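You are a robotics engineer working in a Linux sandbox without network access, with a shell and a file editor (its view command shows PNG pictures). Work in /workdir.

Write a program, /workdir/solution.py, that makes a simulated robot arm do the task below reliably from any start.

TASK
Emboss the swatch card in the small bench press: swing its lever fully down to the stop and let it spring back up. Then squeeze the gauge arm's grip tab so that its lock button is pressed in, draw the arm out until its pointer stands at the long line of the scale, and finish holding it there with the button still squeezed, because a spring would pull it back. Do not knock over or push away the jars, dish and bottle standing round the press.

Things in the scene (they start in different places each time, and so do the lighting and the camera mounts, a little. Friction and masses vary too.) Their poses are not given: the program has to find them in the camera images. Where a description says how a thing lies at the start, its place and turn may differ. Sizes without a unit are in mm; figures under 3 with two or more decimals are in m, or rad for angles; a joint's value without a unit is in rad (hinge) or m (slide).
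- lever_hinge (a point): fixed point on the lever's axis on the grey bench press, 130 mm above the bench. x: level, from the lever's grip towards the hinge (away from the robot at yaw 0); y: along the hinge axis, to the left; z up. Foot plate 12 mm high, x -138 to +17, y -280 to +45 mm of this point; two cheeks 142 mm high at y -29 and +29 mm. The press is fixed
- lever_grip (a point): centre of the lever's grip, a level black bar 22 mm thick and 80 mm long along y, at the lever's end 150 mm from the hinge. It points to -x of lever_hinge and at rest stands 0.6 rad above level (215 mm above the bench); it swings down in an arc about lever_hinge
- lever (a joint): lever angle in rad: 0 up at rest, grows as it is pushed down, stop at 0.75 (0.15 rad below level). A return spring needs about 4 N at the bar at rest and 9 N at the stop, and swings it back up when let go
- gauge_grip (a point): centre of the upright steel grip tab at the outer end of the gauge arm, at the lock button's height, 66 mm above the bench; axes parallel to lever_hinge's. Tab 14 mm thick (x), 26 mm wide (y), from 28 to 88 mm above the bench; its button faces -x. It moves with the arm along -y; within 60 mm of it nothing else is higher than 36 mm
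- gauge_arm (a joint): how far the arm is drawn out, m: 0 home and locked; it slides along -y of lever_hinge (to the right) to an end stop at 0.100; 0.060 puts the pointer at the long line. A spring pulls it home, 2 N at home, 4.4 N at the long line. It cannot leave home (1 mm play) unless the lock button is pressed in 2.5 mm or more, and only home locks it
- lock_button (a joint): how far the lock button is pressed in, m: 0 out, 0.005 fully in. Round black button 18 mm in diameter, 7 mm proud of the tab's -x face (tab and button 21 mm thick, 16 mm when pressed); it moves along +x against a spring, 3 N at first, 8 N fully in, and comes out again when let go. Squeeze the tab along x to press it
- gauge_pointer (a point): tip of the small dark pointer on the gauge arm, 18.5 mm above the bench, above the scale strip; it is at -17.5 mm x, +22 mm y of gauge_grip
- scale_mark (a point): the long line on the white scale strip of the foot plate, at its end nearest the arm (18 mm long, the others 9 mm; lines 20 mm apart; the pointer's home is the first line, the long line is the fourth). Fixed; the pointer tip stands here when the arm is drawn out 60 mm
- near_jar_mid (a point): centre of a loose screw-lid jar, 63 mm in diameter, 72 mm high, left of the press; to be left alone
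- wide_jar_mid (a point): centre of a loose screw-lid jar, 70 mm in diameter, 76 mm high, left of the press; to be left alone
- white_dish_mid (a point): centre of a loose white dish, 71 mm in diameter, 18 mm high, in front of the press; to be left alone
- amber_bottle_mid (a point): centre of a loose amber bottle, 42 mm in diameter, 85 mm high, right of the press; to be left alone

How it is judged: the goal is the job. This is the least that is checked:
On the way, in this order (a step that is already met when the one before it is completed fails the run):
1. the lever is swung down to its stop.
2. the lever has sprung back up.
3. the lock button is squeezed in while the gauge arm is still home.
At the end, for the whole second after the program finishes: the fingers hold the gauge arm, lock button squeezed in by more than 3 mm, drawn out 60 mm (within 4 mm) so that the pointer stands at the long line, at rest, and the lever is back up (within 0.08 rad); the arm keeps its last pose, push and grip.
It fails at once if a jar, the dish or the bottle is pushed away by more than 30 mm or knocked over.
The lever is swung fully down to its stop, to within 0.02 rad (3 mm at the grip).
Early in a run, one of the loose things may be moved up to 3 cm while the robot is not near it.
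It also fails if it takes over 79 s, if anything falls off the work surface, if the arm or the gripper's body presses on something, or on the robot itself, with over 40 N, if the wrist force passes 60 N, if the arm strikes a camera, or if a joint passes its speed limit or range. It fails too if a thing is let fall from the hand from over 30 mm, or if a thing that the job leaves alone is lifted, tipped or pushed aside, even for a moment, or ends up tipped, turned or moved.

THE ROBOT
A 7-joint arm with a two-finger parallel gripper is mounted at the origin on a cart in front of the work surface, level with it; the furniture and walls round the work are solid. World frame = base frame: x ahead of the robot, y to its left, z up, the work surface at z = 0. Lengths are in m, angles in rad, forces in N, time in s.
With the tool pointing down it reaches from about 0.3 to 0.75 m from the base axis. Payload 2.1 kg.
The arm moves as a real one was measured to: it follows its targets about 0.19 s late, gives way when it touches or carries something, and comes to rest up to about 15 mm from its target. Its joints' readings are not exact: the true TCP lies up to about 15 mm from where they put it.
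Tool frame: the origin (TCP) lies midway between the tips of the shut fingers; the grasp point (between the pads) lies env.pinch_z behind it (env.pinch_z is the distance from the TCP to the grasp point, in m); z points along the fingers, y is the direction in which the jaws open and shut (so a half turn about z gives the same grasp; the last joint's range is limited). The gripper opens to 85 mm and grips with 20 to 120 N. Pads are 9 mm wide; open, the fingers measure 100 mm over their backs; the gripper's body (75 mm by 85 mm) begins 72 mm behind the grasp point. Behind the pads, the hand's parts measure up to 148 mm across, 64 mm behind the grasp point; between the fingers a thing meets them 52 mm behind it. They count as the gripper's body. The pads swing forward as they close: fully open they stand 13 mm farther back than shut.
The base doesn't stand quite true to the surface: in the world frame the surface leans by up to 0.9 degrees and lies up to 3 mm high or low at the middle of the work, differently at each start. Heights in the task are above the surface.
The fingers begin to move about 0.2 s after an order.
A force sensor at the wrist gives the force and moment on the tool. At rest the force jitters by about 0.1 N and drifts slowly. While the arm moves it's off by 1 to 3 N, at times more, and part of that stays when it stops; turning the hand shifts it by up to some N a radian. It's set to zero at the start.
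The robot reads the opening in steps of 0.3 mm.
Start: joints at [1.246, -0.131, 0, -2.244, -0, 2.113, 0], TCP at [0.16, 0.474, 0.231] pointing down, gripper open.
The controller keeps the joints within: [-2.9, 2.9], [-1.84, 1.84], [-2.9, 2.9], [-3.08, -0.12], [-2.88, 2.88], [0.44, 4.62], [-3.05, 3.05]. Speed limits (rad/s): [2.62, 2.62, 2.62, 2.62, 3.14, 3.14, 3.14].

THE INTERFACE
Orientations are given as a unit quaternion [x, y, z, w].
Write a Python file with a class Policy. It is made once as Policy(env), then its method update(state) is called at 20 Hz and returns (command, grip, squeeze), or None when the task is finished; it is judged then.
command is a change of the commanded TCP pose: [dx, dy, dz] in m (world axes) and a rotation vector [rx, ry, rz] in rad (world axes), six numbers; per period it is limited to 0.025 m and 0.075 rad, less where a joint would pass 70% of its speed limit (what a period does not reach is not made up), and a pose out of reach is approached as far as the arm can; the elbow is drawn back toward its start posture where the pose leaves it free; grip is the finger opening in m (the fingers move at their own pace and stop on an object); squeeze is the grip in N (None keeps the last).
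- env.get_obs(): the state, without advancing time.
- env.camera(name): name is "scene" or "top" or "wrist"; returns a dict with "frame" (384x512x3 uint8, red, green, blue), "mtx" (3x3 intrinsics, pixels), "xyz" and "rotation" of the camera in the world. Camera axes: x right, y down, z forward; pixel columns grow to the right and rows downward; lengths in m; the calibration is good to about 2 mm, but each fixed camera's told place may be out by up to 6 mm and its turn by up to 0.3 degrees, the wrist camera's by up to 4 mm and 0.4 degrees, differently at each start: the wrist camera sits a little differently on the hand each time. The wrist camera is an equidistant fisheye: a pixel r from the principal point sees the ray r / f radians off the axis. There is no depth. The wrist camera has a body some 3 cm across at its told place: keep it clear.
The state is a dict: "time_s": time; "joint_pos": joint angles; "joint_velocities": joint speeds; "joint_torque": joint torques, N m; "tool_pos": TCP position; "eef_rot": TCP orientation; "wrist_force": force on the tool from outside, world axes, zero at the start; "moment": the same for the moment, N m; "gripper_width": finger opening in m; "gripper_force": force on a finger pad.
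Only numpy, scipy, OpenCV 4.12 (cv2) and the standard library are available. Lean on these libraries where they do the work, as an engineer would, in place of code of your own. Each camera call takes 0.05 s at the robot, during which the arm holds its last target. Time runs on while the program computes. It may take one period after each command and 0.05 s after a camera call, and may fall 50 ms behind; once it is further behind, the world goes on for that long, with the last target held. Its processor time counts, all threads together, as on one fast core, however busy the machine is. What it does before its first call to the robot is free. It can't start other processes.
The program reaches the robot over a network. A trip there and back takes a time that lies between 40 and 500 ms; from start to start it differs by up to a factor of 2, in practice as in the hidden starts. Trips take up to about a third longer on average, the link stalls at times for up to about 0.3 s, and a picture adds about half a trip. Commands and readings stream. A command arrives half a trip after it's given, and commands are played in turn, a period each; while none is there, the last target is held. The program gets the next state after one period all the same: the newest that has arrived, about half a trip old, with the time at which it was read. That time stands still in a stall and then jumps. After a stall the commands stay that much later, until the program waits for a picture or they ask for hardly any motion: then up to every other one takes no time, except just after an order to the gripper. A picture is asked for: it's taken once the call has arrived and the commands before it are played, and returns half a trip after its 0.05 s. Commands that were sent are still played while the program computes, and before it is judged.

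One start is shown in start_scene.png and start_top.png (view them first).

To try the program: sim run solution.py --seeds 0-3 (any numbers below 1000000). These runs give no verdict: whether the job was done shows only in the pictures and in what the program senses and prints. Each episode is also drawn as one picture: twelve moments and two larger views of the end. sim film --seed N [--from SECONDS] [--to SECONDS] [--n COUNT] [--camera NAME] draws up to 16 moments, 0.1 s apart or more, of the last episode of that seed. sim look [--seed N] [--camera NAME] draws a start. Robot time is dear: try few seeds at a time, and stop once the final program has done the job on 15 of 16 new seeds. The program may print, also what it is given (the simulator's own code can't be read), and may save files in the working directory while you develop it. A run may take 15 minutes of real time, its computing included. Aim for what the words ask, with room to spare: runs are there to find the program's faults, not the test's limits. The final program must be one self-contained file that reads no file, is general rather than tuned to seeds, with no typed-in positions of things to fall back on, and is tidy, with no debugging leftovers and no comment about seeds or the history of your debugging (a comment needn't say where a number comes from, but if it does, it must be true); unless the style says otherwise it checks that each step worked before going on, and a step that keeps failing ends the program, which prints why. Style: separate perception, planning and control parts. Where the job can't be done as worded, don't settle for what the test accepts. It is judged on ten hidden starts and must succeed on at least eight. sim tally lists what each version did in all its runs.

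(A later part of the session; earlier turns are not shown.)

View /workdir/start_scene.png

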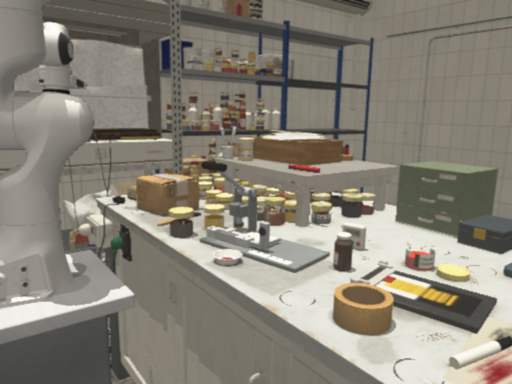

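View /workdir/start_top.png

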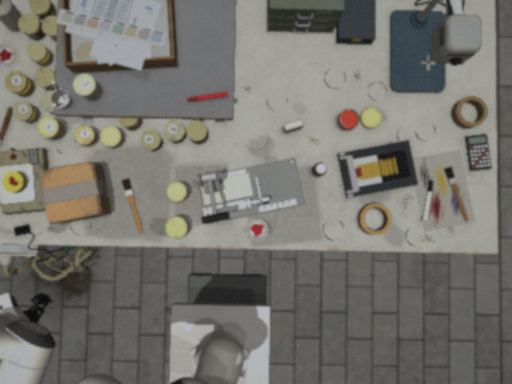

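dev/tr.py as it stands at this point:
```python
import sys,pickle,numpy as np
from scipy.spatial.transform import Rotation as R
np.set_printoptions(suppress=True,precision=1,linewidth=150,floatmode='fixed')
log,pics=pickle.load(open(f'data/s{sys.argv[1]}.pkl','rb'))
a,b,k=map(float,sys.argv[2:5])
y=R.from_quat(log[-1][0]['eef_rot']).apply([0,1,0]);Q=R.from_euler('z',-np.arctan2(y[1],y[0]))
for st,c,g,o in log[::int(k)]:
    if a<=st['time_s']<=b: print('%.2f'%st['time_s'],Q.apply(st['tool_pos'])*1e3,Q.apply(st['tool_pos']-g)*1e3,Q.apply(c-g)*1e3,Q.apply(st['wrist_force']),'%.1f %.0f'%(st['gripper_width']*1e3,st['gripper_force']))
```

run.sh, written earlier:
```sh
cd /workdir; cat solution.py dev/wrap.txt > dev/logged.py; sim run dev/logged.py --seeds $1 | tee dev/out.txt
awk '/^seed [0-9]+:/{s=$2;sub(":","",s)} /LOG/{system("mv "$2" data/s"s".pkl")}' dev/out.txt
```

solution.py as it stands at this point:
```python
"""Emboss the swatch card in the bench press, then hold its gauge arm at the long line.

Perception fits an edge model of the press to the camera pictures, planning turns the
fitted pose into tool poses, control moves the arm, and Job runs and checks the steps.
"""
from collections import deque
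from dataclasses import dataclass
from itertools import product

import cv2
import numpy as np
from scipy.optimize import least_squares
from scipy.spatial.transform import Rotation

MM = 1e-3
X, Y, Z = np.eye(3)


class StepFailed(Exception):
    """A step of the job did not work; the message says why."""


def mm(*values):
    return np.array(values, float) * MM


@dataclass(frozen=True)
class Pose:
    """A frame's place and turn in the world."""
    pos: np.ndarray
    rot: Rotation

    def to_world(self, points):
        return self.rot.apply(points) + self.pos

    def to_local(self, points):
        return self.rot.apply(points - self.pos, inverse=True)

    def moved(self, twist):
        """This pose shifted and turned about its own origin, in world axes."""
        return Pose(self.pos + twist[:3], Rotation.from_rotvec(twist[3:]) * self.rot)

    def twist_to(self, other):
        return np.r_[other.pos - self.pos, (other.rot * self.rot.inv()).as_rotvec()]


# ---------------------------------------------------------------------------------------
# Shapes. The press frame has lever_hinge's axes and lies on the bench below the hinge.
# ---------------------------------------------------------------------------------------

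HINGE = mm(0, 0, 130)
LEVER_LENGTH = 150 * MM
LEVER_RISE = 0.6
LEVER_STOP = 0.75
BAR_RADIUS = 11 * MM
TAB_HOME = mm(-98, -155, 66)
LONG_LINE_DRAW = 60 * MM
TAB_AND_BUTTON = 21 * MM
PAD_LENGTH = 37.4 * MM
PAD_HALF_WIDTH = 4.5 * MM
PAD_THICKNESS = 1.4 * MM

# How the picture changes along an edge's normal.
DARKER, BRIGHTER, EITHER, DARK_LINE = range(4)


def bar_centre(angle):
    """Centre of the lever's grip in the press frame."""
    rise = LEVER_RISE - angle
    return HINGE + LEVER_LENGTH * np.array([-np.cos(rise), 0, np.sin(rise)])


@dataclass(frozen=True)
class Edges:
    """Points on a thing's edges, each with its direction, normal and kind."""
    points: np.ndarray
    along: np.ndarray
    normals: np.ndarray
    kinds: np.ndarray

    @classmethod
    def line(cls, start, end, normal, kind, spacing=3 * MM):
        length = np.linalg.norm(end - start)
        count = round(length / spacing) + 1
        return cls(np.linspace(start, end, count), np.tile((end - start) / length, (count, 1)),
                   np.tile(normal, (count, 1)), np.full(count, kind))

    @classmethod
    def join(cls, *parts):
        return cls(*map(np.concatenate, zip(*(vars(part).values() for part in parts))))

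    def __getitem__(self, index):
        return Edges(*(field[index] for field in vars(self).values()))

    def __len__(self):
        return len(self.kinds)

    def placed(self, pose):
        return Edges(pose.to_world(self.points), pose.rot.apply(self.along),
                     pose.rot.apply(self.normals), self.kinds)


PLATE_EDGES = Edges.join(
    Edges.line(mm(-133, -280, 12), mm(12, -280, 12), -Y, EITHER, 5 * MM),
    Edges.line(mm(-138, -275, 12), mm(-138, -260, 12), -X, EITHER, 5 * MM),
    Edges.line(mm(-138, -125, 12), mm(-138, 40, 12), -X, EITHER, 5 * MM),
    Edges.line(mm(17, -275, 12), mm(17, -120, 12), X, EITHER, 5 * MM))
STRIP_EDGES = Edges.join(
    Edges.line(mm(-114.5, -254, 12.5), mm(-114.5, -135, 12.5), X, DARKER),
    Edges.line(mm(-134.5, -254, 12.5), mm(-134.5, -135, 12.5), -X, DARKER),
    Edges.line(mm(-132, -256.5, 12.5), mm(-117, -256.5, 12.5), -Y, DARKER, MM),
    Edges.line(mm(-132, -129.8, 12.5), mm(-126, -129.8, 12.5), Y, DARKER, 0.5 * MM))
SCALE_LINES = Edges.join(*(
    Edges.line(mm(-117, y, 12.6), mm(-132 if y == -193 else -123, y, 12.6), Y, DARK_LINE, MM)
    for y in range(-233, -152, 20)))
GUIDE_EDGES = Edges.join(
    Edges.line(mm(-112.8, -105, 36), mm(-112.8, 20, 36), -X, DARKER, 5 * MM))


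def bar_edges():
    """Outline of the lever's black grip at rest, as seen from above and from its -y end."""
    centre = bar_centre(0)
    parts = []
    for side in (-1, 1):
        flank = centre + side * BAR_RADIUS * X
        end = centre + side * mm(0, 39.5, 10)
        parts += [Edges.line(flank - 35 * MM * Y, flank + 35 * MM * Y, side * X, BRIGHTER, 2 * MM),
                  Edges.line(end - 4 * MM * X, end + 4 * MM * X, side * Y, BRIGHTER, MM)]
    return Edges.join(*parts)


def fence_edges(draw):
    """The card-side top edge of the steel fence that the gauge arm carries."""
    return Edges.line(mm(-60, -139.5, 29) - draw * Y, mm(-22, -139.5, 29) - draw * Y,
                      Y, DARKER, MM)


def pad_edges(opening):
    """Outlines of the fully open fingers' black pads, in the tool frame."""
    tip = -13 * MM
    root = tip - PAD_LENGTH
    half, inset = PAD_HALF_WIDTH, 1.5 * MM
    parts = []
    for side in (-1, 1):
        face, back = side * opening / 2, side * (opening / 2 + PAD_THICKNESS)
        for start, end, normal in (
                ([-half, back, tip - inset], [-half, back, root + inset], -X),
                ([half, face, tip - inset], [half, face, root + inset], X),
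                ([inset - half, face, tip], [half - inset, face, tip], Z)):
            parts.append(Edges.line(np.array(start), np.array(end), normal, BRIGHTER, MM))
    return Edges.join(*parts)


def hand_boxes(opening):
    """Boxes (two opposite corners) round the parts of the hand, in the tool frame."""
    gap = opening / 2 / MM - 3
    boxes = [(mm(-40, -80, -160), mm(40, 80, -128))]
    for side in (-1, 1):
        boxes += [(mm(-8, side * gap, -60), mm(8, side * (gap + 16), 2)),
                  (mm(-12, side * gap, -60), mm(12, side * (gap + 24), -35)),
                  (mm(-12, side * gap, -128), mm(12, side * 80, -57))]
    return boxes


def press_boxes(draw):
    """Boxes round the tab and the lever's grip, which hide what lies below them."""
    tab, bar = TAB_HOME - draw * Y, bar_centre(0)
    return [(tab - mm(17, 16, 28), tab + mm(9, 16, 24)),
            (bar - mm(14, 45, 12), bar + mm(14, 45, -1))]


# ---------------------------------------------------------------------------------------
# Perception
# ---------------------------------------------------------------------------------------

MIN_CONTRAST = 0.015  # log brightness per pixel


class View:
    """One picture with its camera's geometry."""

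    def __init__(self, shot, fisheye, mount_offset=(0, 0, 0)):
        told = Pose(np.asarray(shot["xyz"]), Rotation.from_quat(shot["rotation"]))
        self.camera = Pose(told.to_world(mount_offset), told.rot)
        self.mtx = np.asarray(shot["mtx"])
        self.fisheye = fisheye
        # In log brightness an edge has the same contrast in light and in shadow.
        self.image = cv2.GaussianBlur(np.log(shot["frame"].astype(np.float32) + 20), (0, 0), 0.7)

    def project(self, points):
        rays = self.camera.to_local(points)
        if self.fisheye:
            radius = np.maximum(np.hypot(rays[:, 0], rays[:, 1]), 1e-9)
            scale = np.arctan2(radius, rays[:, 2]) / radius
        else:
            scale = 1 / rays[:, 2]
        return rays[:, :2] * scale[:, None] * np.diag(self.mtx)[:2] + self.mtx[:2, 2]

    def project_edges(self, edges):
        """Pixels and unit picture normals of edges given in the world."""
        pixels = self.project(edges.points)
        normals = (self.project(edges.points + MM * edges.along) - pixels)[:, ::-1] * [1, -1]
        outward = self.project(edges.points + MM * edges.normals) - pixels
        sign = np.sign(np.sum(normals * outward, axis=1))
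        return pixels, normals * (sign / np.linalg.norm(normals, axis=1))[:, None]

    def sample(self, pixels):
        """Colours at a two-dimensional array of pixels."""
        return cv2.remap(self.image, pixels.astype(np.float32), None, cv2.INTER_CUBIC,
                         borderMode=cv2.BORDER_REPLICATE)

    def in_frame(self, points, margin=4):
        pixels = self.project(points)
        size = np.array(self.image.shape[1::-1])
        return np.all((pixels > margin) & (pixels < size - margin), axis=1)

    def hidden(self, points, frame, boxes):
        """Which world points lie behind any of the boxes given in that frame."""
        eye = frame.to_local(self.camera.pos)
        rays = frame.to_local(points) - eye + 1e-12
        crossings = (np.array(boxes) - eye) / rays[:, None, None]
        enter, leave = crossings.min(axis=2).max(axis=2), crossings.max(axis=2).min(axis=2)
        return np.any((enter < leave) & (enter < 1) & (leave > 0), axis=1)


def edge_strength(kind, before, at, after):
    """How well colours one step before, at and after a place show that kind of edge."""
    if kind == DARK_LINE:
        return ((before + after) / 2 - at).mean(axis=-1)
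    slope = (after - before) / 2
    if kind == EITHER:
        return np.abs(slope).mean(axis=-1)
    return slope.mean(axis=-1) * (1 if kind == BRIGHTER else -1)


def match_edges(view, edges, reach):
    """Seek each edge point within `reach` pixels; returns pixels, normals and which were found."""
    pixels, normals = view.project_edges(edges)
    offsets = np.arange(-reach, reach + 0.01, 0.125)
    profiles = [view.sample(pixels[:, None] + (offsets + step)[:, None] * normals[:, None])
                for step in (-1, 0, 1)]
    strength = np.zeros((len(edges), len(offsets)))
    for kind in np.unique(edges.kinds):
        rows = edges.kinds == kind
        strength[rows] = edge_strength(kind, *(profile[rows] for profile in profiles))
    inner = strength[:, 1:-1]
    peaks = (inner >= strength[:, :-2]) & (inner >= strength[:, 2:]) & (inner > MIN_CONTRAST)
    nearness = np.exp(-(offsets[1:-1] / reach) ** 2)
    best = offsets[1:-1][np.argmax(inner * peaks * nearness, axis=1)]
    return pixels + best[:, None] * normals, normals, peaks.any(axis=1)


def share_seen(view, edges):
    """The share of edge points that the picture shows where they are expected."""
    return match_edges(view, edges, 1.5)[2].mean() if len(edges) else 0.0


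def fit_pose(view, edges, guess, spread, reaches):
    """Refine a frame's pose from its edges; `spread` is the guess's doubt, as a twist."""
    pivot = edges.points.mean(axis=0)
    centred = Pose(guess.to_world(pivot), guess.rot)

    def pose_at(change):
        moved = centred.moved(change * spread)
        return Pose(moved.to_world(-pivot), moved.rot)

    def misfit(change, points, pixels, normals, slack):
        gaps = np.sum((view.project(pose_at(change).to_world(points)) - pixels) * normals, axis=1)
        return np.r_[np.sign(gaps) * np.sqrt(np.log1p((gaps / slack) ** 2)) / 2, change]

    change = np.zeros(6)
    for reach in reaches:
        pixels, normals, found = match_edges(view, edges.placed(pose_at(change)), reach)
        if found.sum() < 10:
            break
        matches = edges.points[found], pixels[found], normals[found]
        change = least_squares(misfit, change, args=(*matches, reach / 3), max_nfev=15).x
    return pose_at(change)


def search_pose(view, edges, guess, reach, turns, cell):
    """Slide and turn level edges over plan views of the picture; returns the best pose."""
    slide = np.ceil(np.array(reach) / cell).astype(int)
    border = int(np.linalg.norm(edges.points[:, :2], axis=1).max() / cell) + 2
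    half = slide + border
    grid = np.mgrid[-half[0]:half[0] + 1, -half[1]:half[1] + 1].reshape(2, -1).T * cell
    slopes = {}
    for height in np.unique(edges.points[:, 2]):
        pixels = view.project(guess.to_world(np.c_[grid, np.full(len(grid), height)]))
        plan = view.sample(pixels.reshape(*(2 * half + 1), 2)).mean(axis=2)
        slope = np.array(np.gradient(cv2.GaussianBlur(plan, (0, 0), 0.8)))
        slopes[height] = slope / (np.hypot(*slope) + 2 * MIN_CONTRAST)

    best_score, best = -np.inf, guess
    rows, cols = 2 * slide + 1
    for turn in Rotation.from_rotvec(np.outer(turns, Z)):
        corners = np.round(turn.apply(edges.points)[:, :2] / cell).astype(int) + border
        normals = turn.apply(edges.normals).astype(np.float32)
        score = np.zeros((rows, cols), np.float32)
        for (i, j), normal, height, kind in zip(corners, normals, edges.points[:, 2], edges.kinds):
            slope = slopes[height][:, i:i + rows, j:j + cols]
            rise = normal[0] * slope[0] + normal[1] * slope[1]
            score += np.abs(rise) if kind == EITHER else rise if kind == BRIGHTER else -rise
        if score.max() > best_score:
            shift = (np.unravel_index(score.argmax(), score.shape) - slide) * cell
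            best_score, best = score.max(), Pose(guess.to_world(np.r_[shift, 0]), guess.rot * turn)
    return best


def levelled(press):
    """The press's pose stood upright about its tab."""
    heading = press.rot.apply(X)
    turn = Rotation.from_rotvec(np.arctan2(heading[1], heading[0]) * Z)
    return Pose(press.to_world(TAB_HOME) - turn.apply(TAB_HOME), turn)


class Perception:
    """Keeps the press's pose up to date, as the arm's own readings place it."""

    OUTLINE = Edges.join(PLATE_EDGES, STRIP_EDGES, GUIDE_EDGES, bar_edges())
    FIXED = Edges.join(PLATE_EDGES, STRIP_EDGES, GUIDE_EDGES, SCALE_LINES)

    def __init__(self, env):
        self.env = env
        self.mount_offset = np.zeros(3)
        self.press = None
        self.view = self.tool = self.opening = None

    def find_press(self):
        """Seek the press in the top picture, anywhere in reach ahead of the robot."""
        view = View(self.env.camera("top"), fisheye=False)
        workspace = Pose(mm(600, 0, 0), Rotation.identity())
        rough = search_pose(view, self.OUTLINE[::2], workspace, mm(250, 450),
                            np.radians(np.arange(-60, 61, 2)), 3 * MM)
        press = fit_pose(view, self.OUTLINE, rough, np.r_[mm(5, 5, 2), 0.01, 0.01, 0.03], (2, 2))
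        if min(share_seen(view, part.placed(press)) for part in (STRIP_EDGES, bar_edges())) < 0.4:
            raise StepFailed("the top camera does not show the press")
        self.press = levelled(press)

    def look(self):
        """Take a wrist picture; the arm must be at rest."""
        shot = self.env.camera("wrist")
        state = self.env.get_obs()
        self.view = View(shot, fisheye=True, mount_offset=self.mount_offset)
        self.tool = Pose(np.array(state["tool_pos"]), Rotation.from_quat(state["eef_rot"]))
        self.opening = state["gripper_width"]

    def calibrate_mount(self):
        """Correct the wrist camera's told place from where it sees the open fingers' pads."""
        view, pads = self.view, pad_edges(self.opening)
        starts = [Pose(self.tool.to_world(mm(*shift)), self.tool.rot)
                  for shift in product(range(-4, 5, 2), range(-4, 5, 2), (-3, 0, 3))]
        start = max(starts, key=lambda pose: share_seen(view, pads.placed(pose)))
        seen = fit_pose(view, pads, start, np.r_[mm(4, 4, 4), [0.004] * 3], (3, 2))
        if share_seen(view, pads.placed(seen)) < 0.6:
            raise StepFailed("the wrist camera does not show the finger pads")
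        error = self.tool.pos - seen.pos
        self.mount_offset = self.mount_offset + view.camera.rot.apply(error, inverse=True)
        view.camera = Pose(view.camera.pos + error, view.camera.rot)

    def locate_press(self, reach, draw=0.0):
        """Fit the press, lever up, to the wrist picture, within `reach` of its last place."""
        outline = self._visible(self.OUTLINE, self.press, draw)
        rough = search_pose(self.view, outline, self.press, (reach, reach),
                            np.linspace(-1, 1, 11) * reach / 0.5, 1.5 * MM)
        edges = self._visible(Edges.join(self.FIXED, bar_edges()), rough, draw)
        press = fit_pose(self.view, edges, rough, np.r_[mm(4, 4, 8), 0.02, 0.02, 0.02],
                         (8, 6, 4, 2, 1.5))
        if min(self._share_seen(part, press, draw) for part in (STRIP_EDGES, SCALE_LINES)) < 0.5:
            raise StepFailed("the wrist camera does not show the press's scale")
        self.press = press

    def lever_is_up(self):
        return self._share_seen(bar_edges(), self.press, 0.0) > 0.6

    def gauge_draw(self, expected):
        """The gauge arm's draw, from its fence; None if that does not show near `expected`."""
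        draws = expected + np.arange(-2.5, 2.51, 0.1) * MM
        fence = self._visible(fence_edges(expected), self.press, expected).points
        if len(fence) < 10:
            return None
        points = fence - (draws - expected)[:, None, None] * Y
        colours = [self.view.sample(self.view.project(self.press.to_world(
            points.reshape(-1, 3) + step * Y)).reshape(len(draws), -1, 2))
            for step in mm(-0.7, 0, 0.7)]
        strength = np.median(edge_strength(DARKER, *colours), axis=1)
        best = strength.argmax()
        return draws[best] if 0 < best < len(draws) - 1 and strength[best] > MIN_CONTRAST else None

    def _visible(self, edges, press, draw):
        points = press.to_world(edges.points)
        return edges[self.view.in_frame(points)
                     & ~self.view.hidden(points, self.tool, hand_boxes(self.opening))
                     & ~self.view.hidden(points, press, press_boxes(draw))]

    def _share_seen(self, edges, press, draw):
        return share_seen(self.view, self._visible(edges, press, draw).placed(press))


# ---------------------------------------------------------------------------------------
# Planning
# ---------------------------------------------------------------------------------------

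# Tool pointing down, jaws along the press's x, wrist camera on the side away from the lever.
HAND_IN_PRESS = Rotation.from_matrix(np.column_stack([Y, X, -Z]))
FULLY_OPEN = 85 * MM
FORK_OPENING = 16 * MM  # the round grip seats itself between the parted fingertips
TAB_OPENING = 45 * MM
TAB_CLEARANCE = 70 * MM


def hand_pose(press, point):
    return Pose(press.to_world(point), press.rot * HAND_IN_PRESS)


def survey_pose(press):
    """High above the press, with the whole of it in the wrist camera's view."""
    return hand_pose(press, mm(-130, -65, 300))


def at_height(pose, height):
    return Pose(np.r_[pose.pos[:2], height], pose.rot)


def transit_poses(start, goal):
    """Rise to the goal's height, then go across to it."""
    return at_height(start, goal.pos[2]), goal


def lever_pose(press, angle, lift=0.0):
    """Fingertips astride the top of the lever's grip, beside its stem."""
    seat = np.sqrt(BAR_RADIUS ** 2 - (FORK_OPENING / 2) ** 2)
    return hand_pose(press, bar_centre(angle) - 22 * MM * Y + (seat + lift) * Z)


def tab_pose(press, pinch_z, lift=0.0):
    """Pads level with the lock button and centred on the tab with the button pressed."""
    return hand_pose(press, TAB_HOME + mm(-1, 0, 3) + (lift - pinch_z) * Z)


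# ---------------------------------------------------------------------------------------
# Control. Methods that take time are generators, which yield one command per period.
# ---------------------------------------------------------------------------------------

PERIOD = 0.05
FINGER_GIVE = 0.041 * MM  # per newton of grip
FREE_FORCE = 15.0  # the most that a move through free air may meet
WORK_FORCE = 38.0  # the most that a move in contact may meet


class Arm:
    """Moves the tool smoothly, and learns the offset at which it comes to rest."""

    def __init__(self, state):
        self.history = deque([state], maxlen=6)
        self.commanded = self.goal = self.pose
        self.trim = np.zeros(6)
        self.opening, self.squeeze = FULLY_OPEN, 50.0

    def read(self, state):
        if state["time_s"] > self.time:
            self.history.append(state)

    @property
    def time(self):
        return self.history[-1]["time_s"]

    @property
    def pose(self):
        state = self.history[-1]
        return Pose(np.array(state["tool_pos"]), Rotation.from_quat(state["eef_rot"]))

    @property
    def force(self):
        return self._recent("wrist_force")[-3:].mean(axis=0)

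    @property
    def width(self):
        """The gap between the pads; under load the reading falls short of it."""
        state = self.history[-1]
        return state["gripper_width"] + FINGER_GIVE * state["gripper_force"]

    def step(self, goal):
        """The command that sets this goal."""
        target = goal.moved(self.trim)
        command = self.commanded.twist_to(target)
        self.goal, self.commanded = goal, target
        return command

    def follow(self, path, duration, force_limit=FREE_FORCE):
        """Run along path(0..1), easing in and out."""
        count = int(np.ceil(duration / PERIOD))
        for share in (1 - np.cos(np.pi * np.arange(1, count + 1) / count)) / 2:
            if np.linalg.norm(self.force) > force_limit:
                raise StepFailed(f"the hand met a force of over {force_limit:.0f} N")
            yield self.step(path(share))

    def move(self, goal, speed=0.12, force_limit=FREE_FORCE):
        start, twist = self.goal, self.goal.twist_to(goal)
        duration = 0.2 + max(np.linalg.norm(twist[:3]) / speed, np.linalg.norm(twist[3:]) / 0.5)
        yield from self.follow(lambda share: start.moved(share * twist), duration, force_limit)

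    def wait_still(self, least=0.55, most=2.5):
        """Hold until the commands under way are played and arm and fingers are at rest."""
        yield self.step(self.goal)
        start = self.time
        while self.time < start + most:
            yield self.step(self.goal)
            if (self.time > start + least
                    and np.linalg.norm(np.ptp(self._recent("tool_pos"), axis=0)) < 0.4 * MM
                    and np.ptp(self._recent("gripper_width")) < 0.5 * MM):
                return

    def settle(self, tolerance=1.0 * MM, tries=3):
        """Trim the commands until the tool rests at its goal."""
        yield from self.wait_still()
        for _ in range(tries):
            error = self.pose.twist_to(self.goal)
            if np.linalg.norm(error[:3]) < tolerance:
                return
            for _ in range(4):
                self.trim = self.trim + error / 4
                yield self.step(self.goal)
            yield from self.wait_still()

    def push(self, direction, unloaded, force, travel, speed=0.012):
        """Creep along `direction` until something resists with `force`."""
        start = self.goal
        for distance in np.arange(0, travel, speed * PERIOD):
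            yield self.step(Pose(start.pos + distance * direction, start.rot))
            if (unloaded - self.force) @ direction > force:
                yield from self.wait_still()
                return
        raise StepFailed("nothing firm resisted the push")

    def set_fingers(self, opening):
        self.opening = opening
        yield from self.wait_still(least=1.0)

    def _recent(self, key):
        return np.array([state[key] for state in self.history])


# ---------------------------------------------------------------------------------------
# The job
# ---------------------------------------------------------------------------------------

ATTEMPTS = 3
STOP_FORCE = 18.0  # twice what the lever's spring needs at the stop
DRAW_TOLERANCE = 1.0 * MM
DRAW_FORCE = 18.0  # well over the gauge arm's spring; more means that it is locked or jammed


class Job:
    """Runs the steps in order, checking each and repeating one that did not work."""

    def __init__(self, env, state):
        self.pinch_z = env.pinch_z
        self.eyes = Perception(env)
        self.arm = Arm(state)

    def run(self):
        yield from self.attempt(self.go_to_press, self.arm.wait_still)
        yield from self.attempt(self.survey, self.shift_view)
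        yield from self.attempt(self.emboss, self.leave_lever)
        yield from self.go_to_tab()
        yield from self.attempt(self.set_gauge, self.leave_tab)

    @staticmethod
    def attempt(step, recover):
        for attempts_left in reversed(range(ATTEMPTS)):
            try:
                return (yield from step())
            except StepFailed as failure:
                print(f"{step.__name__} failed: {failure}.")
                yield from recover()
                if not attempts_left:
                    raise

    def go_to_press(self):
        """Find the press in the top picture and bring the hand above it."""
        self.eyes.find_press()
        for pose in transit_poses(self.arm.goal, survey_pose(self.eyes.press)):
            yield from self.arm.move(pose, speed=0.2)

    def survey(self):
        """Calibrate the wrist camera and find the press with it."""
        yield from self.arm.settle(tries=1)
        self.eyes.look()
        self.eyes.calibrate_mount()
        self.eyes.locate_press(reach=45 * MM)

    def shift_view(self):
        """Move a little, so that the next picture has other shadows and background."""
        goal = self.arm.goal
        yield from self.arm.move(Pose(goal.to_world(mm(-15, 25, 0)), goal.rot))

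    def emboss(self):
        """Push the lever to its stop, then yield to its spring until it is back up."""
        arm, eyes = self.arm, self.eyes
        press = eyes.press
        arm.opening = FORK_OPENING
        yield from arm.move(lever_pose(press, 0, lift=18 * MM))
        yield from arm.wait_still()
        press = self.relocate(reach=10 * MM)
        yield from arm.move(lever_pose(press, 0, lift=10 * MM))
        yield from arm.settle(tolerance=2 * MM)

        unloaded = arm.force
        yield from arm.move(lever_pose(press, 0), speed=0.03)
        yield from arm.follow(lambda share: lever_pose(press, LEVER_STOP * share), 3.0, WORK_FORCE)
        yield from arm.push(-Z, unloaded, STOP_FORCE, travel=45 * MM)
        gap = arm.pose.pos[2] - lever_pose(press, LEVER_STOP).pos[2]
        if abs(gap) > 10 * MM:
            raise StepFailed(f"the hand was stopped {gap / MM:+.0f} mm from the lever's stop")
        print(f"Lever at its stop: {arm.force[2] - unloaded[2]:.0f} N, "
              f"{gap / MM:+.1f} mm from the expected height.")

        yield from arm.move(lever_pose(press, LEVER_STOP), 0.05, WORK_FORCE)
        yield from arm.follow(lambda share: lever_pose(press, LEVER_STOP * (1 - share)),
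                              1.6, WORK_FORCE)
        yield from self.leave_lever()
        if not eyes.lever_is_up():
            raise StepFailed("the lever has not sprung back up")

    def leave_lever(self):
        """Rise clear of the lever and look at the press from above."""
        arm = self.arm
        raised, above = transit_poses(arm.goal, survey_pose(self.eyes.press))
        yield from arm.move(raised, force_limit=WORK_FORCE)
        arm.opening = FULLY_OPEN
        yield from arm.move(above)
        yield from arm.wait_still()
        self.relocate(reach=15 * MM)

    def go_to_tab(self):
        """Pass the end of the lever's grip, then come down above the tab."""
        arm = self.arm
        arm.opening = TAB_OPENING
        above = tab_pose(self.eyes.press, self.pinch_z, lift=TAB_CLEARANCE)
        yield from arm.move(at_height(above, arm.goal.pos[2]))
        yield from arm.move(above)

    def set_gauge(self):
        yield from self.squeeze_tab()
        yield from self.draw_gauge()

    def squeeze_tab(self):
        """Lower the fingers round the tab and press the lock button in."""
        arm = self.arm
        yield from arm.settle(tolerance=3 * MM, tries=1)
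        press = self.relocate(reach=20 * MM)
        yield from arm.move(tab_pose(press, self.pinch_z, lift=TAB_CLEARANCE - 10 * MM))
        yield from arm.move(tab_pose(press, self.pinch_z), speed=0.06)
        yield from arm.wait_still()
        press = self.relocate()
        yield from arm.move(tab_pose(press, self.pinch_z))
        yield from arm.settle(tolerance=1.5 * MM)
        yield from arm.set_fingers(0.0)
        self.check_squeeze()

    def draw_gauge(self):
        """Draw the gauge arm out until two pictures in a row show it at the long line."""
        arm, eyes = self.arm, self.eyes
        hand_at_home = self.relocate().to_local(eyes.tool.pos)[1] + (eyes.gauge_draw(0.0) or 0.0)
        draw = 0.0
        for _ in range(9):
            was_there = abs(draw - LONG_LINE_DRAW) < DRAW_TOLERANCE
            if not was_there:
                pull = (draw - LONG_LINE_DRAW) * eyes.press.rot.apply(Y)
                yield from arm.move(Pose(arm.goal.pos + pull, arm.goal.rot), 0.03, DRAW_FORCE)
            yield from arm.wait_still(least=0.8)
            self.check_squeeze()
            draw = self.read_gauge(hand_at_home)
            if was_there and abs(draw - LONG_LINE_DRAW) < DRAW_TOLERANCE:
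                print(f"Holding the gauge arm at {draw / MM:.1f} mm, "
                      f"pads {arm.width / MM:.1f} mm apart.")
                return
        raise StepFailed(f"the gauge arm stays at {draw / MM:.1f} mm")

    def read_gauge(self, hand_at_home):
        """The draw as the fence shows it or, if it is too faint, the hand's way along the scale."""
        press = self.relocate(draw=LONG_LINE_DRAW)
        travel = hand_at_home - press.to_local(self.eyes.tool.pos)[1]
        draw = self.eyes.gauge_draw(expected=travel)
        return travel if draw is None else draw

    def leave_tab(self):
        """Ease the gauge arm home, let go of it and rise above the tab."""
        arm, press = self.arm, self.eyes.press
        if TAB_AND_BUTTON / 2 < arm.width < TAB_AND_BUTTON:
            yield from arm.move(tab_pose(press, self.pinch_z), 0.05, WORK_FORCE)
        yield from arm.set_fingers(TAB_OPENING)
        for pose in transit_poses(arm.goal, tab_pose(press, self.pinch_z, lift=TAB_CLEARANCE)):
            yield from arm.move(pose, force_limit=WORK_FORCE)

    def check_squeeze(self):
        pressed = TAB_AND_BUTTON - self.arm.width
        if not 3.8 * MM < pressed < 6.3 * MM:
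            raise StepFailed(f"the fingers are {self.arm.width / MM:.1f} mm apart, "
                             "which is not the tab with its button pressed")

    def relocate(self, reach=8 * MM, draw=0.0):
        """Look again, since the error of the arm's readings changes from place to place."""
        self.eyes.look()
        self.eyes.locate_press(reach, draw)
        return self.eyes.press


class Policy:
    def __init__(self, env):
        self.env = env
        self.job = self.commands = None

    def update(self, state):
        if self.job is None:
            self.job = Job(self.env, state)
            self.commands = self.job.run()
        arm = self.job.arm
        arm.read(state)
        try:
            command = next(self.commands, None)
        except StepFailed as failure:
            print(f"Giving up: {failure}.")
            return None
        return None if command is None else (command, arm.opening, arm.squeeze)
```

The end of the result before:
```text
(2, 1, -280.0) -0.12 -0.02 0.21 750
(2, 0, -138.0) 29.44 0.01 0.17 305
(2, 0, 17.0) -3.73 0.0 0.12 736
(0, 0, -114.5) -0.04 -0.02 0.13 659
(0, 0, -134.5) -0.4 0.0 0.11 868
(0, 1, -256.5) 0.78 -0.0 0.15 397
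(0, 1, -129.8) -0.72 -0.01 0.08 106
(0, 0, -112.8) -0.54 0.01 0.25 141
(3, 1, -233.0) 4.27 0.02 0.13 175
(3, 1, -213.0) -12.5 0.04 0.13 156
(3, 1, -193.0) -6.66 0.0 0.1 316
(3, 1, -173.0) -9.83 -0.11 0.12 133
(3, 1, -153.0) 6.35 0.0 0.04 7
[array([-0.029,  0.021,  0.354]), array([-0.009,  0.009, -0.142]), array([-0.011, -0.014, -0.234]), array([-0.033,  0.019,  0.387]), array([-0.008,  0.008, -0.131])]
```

```bash
cd /workdir; sed -i 's/-256\.5/-255.7/g; s/-129\.8/-130.5/g; s/-134\.5/-134.8/g; s/-112\.8/-113.2/g' solution.py
python3 - <<'E'
s=open('solution.py').read()
a='''        press = fit_pose(self.view, edges, rough, np.r_[mm(4, 4, 8), 0.02, 0.02, 0.02],
'''
assert a in s
s=s.replace(a,'''        # With the gauge arm drawn out, too little of the press shows to fit its lean anew.
        lean = 0.002 if draw else 0.02
        press = fit_pose(self.view, edges, rough, np.r_[mm(4, 4, 8), lean, lean, 0.02],
''')
open('solution.py','w').write(s)
E
python3 dev/rep.py 3 4 5 | grep -v '^  [3-5] '; bash dev/run.sh 106,111,114,121
```

```text
seed 3 [ 459.56  -157.603   64.661] [-0.    -0.    -0.239]
 mount [ 0.111 -0.285  1.024] 1.0
  1 [ 471.9 -168.    67.6] [-0.03  -0.043 -0.246] [-134.7  -63.3  301.5] [0.94 1.   0.98 1.   0.99] 
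  2 [ 472.4 -164.9   69. ] [-0.02  -0.045 -0.242] [-117.7  -24.3  241.4] [1. 1. 1. 1. 1.] 
  6 [ 467.3 -159.    66.6] [-0.009 -0.017 -0.232] [ -99.9 -155.    50.1] [1. 1. 1. 1. 0.] 0.00
  7 [ 465.7 -159.9   66. ] [-0.009 -0.017 -0.235] [ -99.9 -201.8   50.1] [1. 1. 1. 0. 0.] 46.90
  8 [ 465.2 -160.4   65.8] [-0.009 -0.016 -0.235] [ -99.9 -214.    50.1] [0.9 1.  1.  0.  0. ] 59.20
  9 [ 465.3 -160.4   65.8] [-0.009 -0.016 -0.236] [-100.  -214.    50.1] [0.94 1.   1.   0.   0.  ] 59.30
seed 4 [ 494.636 -119.756   65.625] [0.   0.   0.35]
 mount [ 0.131  1.839 -3.91 ] 1.0
  1 [ 512.9 -135.8   76.1] [-0.035 -0.011  0.376] [-138.5  -49.7  293.6] [0.93 1.   0.87 1.   1.  ] 
  2 [ 513.2 -132.8   78. ] [-0.031 -0.009  0.381] [-121.4  -29.1  240.3] [1.   1.   0.98 1.   1.  ] 
  6 [ 508.5 -127.5   74. ] [-0.032  0.013  0.389] [-100.1 -154.    50.1] [1. 1. 1. 0. 0.] 0.80
  7 [ 507.1 -129.    73.2] [-0.032  0.014  0.386] [-100.2 -200.7   49.9] [1. 1. 1. 0. 0.] 47.03
  8 [ 506.9 -129.3   72.9] [-0.032  0.014  0.383] [-100.2 -213.    50. ] [1. 1. 1. 0. 0.] 59.10
  9 [ 506.9 -129.4   72.9] [-0.032  0.015  0.383] [-100.2 -213.8   49.9] [1. 1. 1. 0. 0.] 59.99
  10 [ 507.  -129.5   72.9] [-0.032  0.015  0.383] [-100.2 -213.9   49.9] [1. 1. 1. 0. 0.] 60.18
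seed 5 [ 460.743 -156.355   65.984] [-0.    -0.    -0.153]
 mount [-0.717  2.903 -1.162] 1.0
  1 [ 472.3 -172.4   68.9] [-0.025 -0.022 -0.143] [-137.7  -56.   300.7] [1. 1. 1. 1. 1.] 
  2 [ 472.7 -169.1   70.6] [-0.018 -0.024 -0.139] [-118.3  -25.6  239.6] [1. 1. 1. 1. 1.] 
  6 [ 468.8 -163.2   67.7] [-0.007  0.004 -0.129] [ -99.9 -155.5   50.2] [1. 1. 1. 0. 0.] 0.30
  7 [ 467.5 -164.2   67.1] [-0.007  0.004 -0.132] [ -99.7 -201.8   50.1] [1. 1. 1. 0. 0.] 46.60
  8 [ 467.1 -164.5   66.8] [-0.007  0.005 -0.133] [ -99.8 -214.3   50.2] [1. 1. 1. 0. 0.] 59.08
  9 [ 467.2 -164.5   66.8] [-0.007  0.005 -0.134] [ -99.8 -214.4   50.1] [1. 1. 1. 0. 0.] 59.39
seed 106: ran (46.37 s, 1.57 s of it while the program computed)
  peaks (forces smoothed over 0.04 s; joint_speed as a share of its limit): {'wrist_N': 22.89, 'joint_speed': 0.3}
  printed:
    Lever at its stop: 22 N, +2.0 mm from the expected height.
    Holding the gauge arm at 59.7 mm, pads 15.8 mm apart.
    finished at 42.8
    LOG data/r_7469a477.pkl
seed 111: ran (73.46 s, 2.46 s of it while the program computed)
  peaks (forces smoothed over 0.04 s; joint_speed as a share of its limit): {'wrist_N': 26.49, 'joint_speed': 0.28}
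  printed:
    Lever at its stop: 23 N, +6.5 mm from the expected height.
    set_gauge failed: the gauge arm stays at 61.2 mm.
    Holding the gauge arm at 60.5 mm, pads 15.8 mm apart.
    finished at 69.7
    LOG data/r_7a122aa1.pkl
seed 114: ran (46.35 s, 1.49 s of it while the program computed)
  peaks (forces smoothed over 0.04 s; joint_speed as a share of its limit): {'wrist_N': 22.86, 'joint_speed': 0.32}
  printed:
    Lever at its stop: 21 N, +0.8 mm from the expected height.
    Holding the gauge arm at 59.8 mm, pads 15.8 mm apart.
    finished at 42.9
    LOG data/r_79449bba.pkl
seed 121: ran (44.69 s, 1.52 s of it while the program computed)
  peaks (forces smoothed over 0.04 s; joint_speed as a share of its limit): {'wrist_N': 22.76, 'joint_speed': 0.19}
  printed:
    Lever at its stop: 22 N, +4.7 mm from the expected height.
    Holding the gauge arm at 59.2 mm, pads 15.8 mm apart.
    finished at 41.0
    LOG data/r_7a25c439.pkl
seed 106 drawn, picture: /workdir/pics/film_14_106.png
seed 111 drawn, picture: /workdir/pics/film_14_111.png
seed 114 drawn, picture: /workdir/pics/film_14_114.png
seed 121 drawn, picture: /workdir/pics/film_14_121.png
4 run
```

```bash
cd /workdir; python3 dev/rep.py 111:1:2:9 121:2:9 106:9; python3 dev/tr.py 111 33 52 12;  python3 dev/tr.py 111 11 21 8; python3 - <<'E'
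import pickle,numpy as np
for s in (1,2,3,4,5,106,111,114,121):
    log,pics=pickle.load(open(f'data/s{s}.pkl','rb'));print(s,round(pics[-1][2]['time_s']-pics[-2][2]['time_s'],2),np.ptp([l[0]['tool_pos'] for l in log[-26:]],axis=0).round(5)*1e3)
E
```

View /workdir/pics/m.png

```text
seed 111 [ 492.484 -168.591   65.985] [0.    0.    0.293]
 mount [-0.502 -0.932 -0.966] 1.0
  1 [ 504.3 -177.8   76.1] [-0.047 -0.016  0.316] [-135.1  -63.3  294.7] [1.   1.   0.79 1.   1.  ] 
  2 [ 505.3 -174.3   73.5] [-0.055 -0.019  0.324] [-121.   -30.8  246. ] [1. 1. 1. 1. 1.] 
  3 [ 503.9 -176.9   75.7] [-0.062 -0.015  0.319] [-130.4  -58.7  293.8] [1.   1.   0.92 1.   1.  ] 
  4 [ 499.4 -170.2   76.8] [-0.054 -0.025  0.33 ] [ -97.5 -157.7  117.9] [1.   1.   0.56 1.   0.  ] 
  5 [ 498.9 -167.1   74.5] [-0.05  -0.024  0.333] [ -99.5 -157.    53.1] [1.   1.   0.54 1.   0.  ] 
  6 [ 499.4 -166.8   74. ] [-0.052 -0.016  0.333] [ -98.8 -155.1   50.7] [1.   1.   0.58 1.   0.  ] 1.10
  7 [ 498.4 -168.4   70.3] [-0.052 -0.015  0.316] [ -98.8 -202.2   52.6] [1.   1.   0.49 0.   0.  ] 46.37
  8 [ 496.  -168.6   67.8] [-0.052 -0.015  0.332] [ -98.  -216.6   54.5] [1.   1.   0.87 0.   0.  ] 60.82
  9 [ 495.9 -168.6   67.9] [-0.052 -0.015  0.334] [ -98.  -216.6   54.4] [1.   1.   0.87 0.   0.  ] 61.03
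  10 [ 496.  -168.5   67.8] [-0.053 -0.015  0.332] [ -98.  -217.7   54.4] [1.   1.   0.87 0.   0.  ] 62.08
  11 [ 496.  -168.5   67.8] [-0.053 -0.015  0.331] [ -98.  -217.7   54.4] [1.   1.   0.87 0.   0.  ] 62.15
  12 [ 495.9 -168.5   67.7] [-0.053 -0.015  0.333] [ -98.  -217.5   54.4] [1.   1.   0.87 0.   0.  ] 61.99
  13 [ 495.9 -168.5   67.7] [-0.053 -0.014  0.333] [ -98.  -217.3   54.3] [1.   1.   0.85 0.   0.  ] 61.89
  14 [ 496.  -168.4   67.8] [-0.054 -0.014  0.333] [ -98.1 -217.2   54.2] [1.   1.   0.85 0.   0.  ] 61.71
  15 [ 496.  -168.4   67.8] [-0.054 -0.013  0.333] [ -98.1 -216.6   54.2] [1.   1.   0.85 0.   0.  ] 61.16
  16 [ 500.5 -168.6   72.4] [-0.071  0.006  0.332] [-104.7 -153.   112.9] [1.   1.   0.93 1.   0.  ] 
  17 [ 500.5 -166.2   72.4] [-0.064  0.007  0.333] [-104.9 -148.9   53.7] [1.   1.   0.93 1.   0.  ] 
  18 [ 500.5 -166.1   72.2] [-0.064  0.007  0.332] [-100.4 -155.5   50.8] [1.   1.   0.94 1.   0.  ] 0.30
  19 [ 500.5 -167.6   71.3] [-0.064  0.008  0.31 ] [-101.1 -204.4   49.4] [0.96 1.   0.48 0.   0.  ] 48.87
  20 [ 500.7 -167.9   70.8] [-0.064  0.008  0.305] [-101.2 -214.    49.5] [0.94 1.   0.46 0.   0.  ] 58.26
  21 [ 500.8 -167.9   70.8] [-0.064  0.009  0.304] [-101.2 -214.    49.4] [0.94 1.   0.5  0.   0.  ] 58.16
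  22 [ 500.8 -167.9   70.8] [-0.063  0.009  0.304] [-101.2 -214.1   49.5] [0.94 1.   0.5  0.   0.  ] 58.22
seed 121 [ 452.444 -145.1     66.9  ] [-0.    -0.    -0.337]
 mount [-2.133  1.786  1.884] 1.0
  1 [ 468.3 -154.4   70.2] [-0.031 -0.021 -0.326] [-141.3  -67.6  300.1] [1.   1.   1.   0.88 0.94] 
  2 [ 469.1 -151.    71.7] [-0.035 -0.023 -0.324] [-117.9  -26.8  239.9] [1.   1.   1.   0.88 1.  ] 
  3 [ 468.2 -154.4   70.3] [-0.039 -0.02  -0.326] [-126.8  -59.3  301.5] [0.96 1.   1.   1.   0.95] 
  4 [ 464.4 -148.1   69.4] [-0.019  0.003 -0.318] [ -98.9 -157.6  121.2] [1.   1.   1.   0.92 0.  ] 
  5 [ 464.5 -145.7   69.3] [-0.012  0.01  -0.316] [ -98.5 -158.2   51. ] [1.   1.   0.99 0.   0.  ] 
  6 [ 464.5 -145.9   69.5] [-0.01   0.01  -0.315] [-100.9 -155.6   50.6] [1. 1. 1. 0. 0.] -0.10
  7 [ 462.5 -146.4   68.7] [-0.01   0.01  -0.316] [-100.9 -203.4   50.7] [1. 1. 1. 0. 0.] 47.75
  8 [ 462.1 -146.7   68.6] [-0.01   0.011 -0.317] [-100.9 -214.8   50.7] [1. 1. 1. 0. 0.] 59.12
  9 [ 462.1 -146.7   68.6] [-0.01   0.011 -0.317] [-100.9 -214.8   50.7] [1. 1. 1. 0. 0.] 59.23
  10 [ 462.1 -146.7   68.6] [-0.01   0.012 -0.317] [-100.9 -214.8   50.6] [1. 1. 1. 0. 0.] 59.15
seed 106 [540.098 -64.408  66.103] [0.    0.    0.403]
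 mount [-0.172  0.198  0.121] 0.987012987012987
  1 [556.  -75.1  73.9] [-0.032 -0.044  0.406] [-132.1  -58.4  297.5] [1.   1.   0.94 1.   1.  ] 
  2 [555.5 -70.   76. ] [-0.038 -0.046  0.412] [-119.7  -31.5  239.9] [0.99 1.   0.89 1.   1.  ] 
  3 [555.7 -74.6  74. ] [-0.038 -0.043  0.407] [-131.4  -57.7  301.3] [0.95 1.   0.86 1.   1.  ] 
  4 [551.1 -68.5  71.8] [-0.035 -0.017  0.421] [-101.9 -159.7  122.8] [1.  1.  0.7 1.  0. ] 
  5 [550.8 -65.9  71.5] [-0.03  -0.007  0.423] [-100.1 -155.5   51.1] [1.   1.   0.79 1.   0.  ] 
  6 [550.9 -66.   71.4] [-0.03  -0.006  0.423] [-101.  -154.4   50.3] [1.   1.   0.73 1.   0.  ] 0.20
  7 [548.5 -67.6  68.9] [-0.031 -0.006  0.432] [-100.4 -204.    51.4] [1.   1.   0.88 0.   0.  ] 50.06
  8 [548.2 -67.7  67.8] [-0.031 -0.007  0.428] [-100.4 -214.2   52.2] [1.   1.   0.96 0.   0.  ] 59.57
  9 [548.2 -67.7  67.9] [-0.031 -0.007  0.429] [-100.4 -214.2   52.1] [1.   1.   0.96 0.   0.  ] 59.67
  10 [548.1 -67.8  67.9] [-0.031 -0.007  0.43 ] [-100.4 -214.2   52.1] [1.   1.   0.94 0.   0.  ] 59.75
33.27 [ 420.8 -315.7   58.7] [ 0.2  0.2 -0.1] [ 1.7 -2.8 -1.0] [-0.1  0.2  0.4] 39.2 0
33.87 [ 421.3 -315.9   58.7] [ 0.7  0.0 -0.1] [ 1.7 -2.8 -1.0] [-1.6  1.5  6.9] 14.3 54
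34.90 [ 421.3 -315.9   58.7] [ 0.5  9.9 -0.7] [ 1.7 -2.8 -1.0] [-1.2  2.4  7.1] 14.3 54
35.50 [ 421.0 -321.9   58.9] [-0.1 27.1 -1.8] [ 1.7 -2.8 -1.0] [2.9 2.8 1.6] 14.3 55
36.09 [ 420.3 -344.7   59.2] [-1.0 25.4 -2.7] [ 1.7 -2.8 -1.0] [1.9 3.3 1.7] 14.3 55
36.70 [ 419.7 -361.4   59.4] [-1.7 14.3 -2.8] [ 1.7 -2.8 -1.0] [1.2 4.1 1.4] 14.3 54
37.27 [ 419.6 -363.9   59.4] [-1.9 11.9 -2.8] [ 1.7 -2.8 -1.0] [0.7 4.4 2.0] 14.3 53
38.28 [ 419.5 -364.4   59.4] [-1.8 23.1 -3.5] [ 1.7 -2.8 -1.0] [1.2 4.4 1.4] 14.3 53
38.88 [ 419.1 -377.0   59.6] [-2.2 13.1 -3.5] [ 1.7 -2.8 -1.0] [1.1 4.9 1.5] 14.3 53
39.89 [ 419.0 -377.6   59.6] [-2.3 12.5 -3.5] [ 1.7 -2.8 -1.0] [0.9 4.9 1.4] 14.3 53
40.47 [ 419.0 -377.7   59.6] [-2.3 12.5 -3.4] [ 1.7 -2.8 -1.0] [1.1 5.3 1.6] 14.3 53
41.49 [ 419.0 -377.7   59.6] [-2.2 13.7 -3.5] [ 1.7 -2.8 -1.0] [1.1 5.2 1.4] 14.3 53
42.08 [ 419.0 -378.7   59.6] [-2.3 12.7 -3.5] [ 1.7 -2.8 -1.0] [1.4 5.0 1.6] 14.3 53
43.09 [ 419.0 -378.7   59.6] [-2.2 10.7 -3.4] [ 1.7 -2.8 -1.0] [0.9 4.3 1.7] 14.3 53
43.69 [ 419.0 -378.7   59.6] [-2.2 10.7 -3.4] [ 1.7 -2.8 -1.0] [0.8 4.3 1.6] 14.3 53
44.67 [ 419.0 -378.6   59.6] [-2.2  8.8 -3.3] [ 1.7 -2.8 -1.0] [0.2 4.5 2.7] 14.3 53
45.27 [ 419.0 -378.5   59.5] [-2.2  8.9 -3.3] [ 1.7 -2.8 -1.0] [0.2 4.2 2.8] 14.3 53
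46.25 [ 419.0 -378.4   59.5] [-2.1  7.0 -3.2] [ 1.7 -2.8 -1.0] [-0.6  4.3  4.0] 14.3 53
46.70 [ 419.0 -378.3   59.5] [-2.2  7.1 -3.3] [ 1.7 -2.8 -1.0] [-0.6  4.2  4.6] 14.3 53
47.83 [ 419.0 -378.2   59.5] [-2.1  5.4 -3.2] [ 1.7 -2.8 -1.0] [-1.5  3.9  5.7] 14.3 53
48.42 [ 419.0 -378.1   59.4] [-2.1  5.4 -3.2] [ 1.7 -2.8 -1.0] [-1.7  4.3  6.1] 14.3 53
49.42 [ 419.1 -377.9   59.5] [-2.1  3.9 -3.1] [ 1.7 -2.8 -1.0] [-1.8  4.0  6.0] 14.3 53
50.00 [ 419.0 -377.6   59.4] [-2.1  4.2 -3.1] [ 1.7 -2.8 -1.0] [-1.6  4.2  6.1] 14.3 52
51.02 [ 419.1 -377.1   59.4] [ -1.0 -13.6  -0.2] [ 1.7 -2.8 -1.0] [-2.5  4.1  6.3] 14.3 52
51.62 [ 419.5 -353.1   59.0] [  1.5 -26.7   5.2] [ 1.7 -2.8 -1.0] [-1.9  2.5  8.1] 14.3 50
11.04 [ 400.2 -185.0  234.6] [ 3.1 -3.4  2.8] [ 4.0  1.1 -0.2] [ 0.0 -0.2  0.3] 15.9 0
11.45 [ 399.8 -183.6  231.9] [ 2.7 -2.0  0.1] [ 3.4  1.6 -0.2] [-0.4 -0.1  2.0] 15.9 1
11.84 [ 399.7 -183.6  231.8] [ 2.7 -2.0  0.1] [ 1.3  3.2 -0.3] [-0.2 -0.2  2.5] 15.9 1
12.25 [ 397.9 -182.2  230.4] [ 0.9 -0.6 -1.4] [ 1.3  3.2 -0.3] [-0.1  0.0  1.3] 15.9 1
12.65 [ 397.9 -182.2  230.4] [ 0.8 -0.3  2.9] [ 1.3  3.2 -0.3] [-0.3 -0.2  0.8] 15.9 0
13.04 [ 398.0 -182.2  230.0] [ 1.0 -0.0  8.5] [ 1.3  3.2 -0.3] [-1.5  0.7  5.4] 15.9 2
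13.44 [ 396.1 -182.2  227.0] [ 2.9  0.4 11.6] [ 1.3  3.2 -0.3] [-2.3  0.4  6.3] 15.9 3
13.82 [ 393.4 -182.2  223.0] [ 7.6  1.3 21.3] [ 1.3  3.2 -0.3] [-2.2  1.2  6.5] 15.9 3
14.24 [ 386.6 -182.0  210.2] [ 8.4  2.6 28.4] [ 1.3  3.2 -0.3] [-2.8  1.0  7.0] 15.9 4
14.63 [ 379.5 -181.8  192.5] [ 6.3  4.1 33.6] [ 1.3  3.2 -0.3] [-1.2  1.2  7.1] 15.9 3
15.02 [ 374.7 -181.6  174.0] [ 2.9  5.5 36.4] [ 1.3  3.2 -0.3] [-1.3  1.1  7.7] 15.9 3
15.45 [ 372.4 -181.7  153.4] [-0.3  6.4 31.3] [ 1.3  3.2 -0.3] [-2.0  1.7  7.7] 15.9 4
15.84 [ 372.5 -181.7  139.5] [-1.2  6.7 24.5] [ 1.3  3.2 -0.3] [-2.5  2.3  8.6] 15.9 4
16.24 [ 373.5 -181.9  128.3] [-0.3  6.6 16.7] [ 1.3  3.2 -0.3] [-2.8  2.5  8.2] 15.9 4
16.64 [ 373.9 -181.9  125.2] [ 0.1  6.6 18.4] [ 1.3  3.2 -0.3] [-2.5  2.5  8.4] 15.9 4
17.04 [ 374.4 -182.0  122.0] [ 0.7  6.5 20.0] [ 1.3  3.2 -0.3] [-4.2  3.6 12.6] 15.9 6
17.44 [ 374.5 -182.0  121.8] [ 0.8  6.5 24.6] [ 1.3  3.2 -0.3] [-5.2  4.2 15.6] 15.9 7
17.83 [ 374.6 -182.0  121.5] [ 0.8  6.5 29.1] [ 1.3  3.2 -0.3] [-6.6  5.1 19.7] 15.9 9
18.24 [ 374.7 -182.0  121.1] [ 0.9  6.4 28.7] [ 1.3  3.2 -0.3] [-8.3  6.1 23.7] 15.9 11
18.64 [ 374.7 -182.0  121.1] [ 1.0  6.5 25.9] [ 1.3  3.2 -0.3] [-8.4  6.5 24.5] 15.9 12
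19.03 [ 374.8 -182.0  121.2] [1.0 6.4 7.9] [ 1.3  3.2 -0.3] [-8.8  6.0 22.9] 15.9 11
19.38 [ 374.7 -182.0  121.9] [ 2.2  5.9 -2.1] [ 1.3  3.2 -0.3] [-5.8  4.8 13.1] 15.9 8
19.84 [ 374.5 -182.0  122.8] [  1.2   3.9 -36.8] [ 1.3  3.2 -0.3] [-2.6  3.2  7.6] 15.9 6
20.24 [ 373.1 -182.7  148.3] [-12.0   0.8 -51.7] [ 1.3  3.2 -0.3] [-4.1  1.2  7.1] 15.9 4
20.63 [ 379.5 -184.3  191.4] [-17.0  -2.1 -29.5] [ 1.3  3.2 -0.3] [-2.8  0.8  6.9] 15.9 3
1 0.3 [1.43 0.66 8.67]
2 0.26 [1.26 0.83 8.19]
3 0.3 [0.03 0.09 0.02]
4 0.26 [0.07 0.2  0.03]
5 0.28 [0.11 0.6  0.03]
106 0.27 [0.04 0.1  0.04]
111 0.33 [0.04 0.06 0.03]
114 0.23 [0.03 0.04 0.04]
121 0.3 [0.04 0.02 0.03]
```

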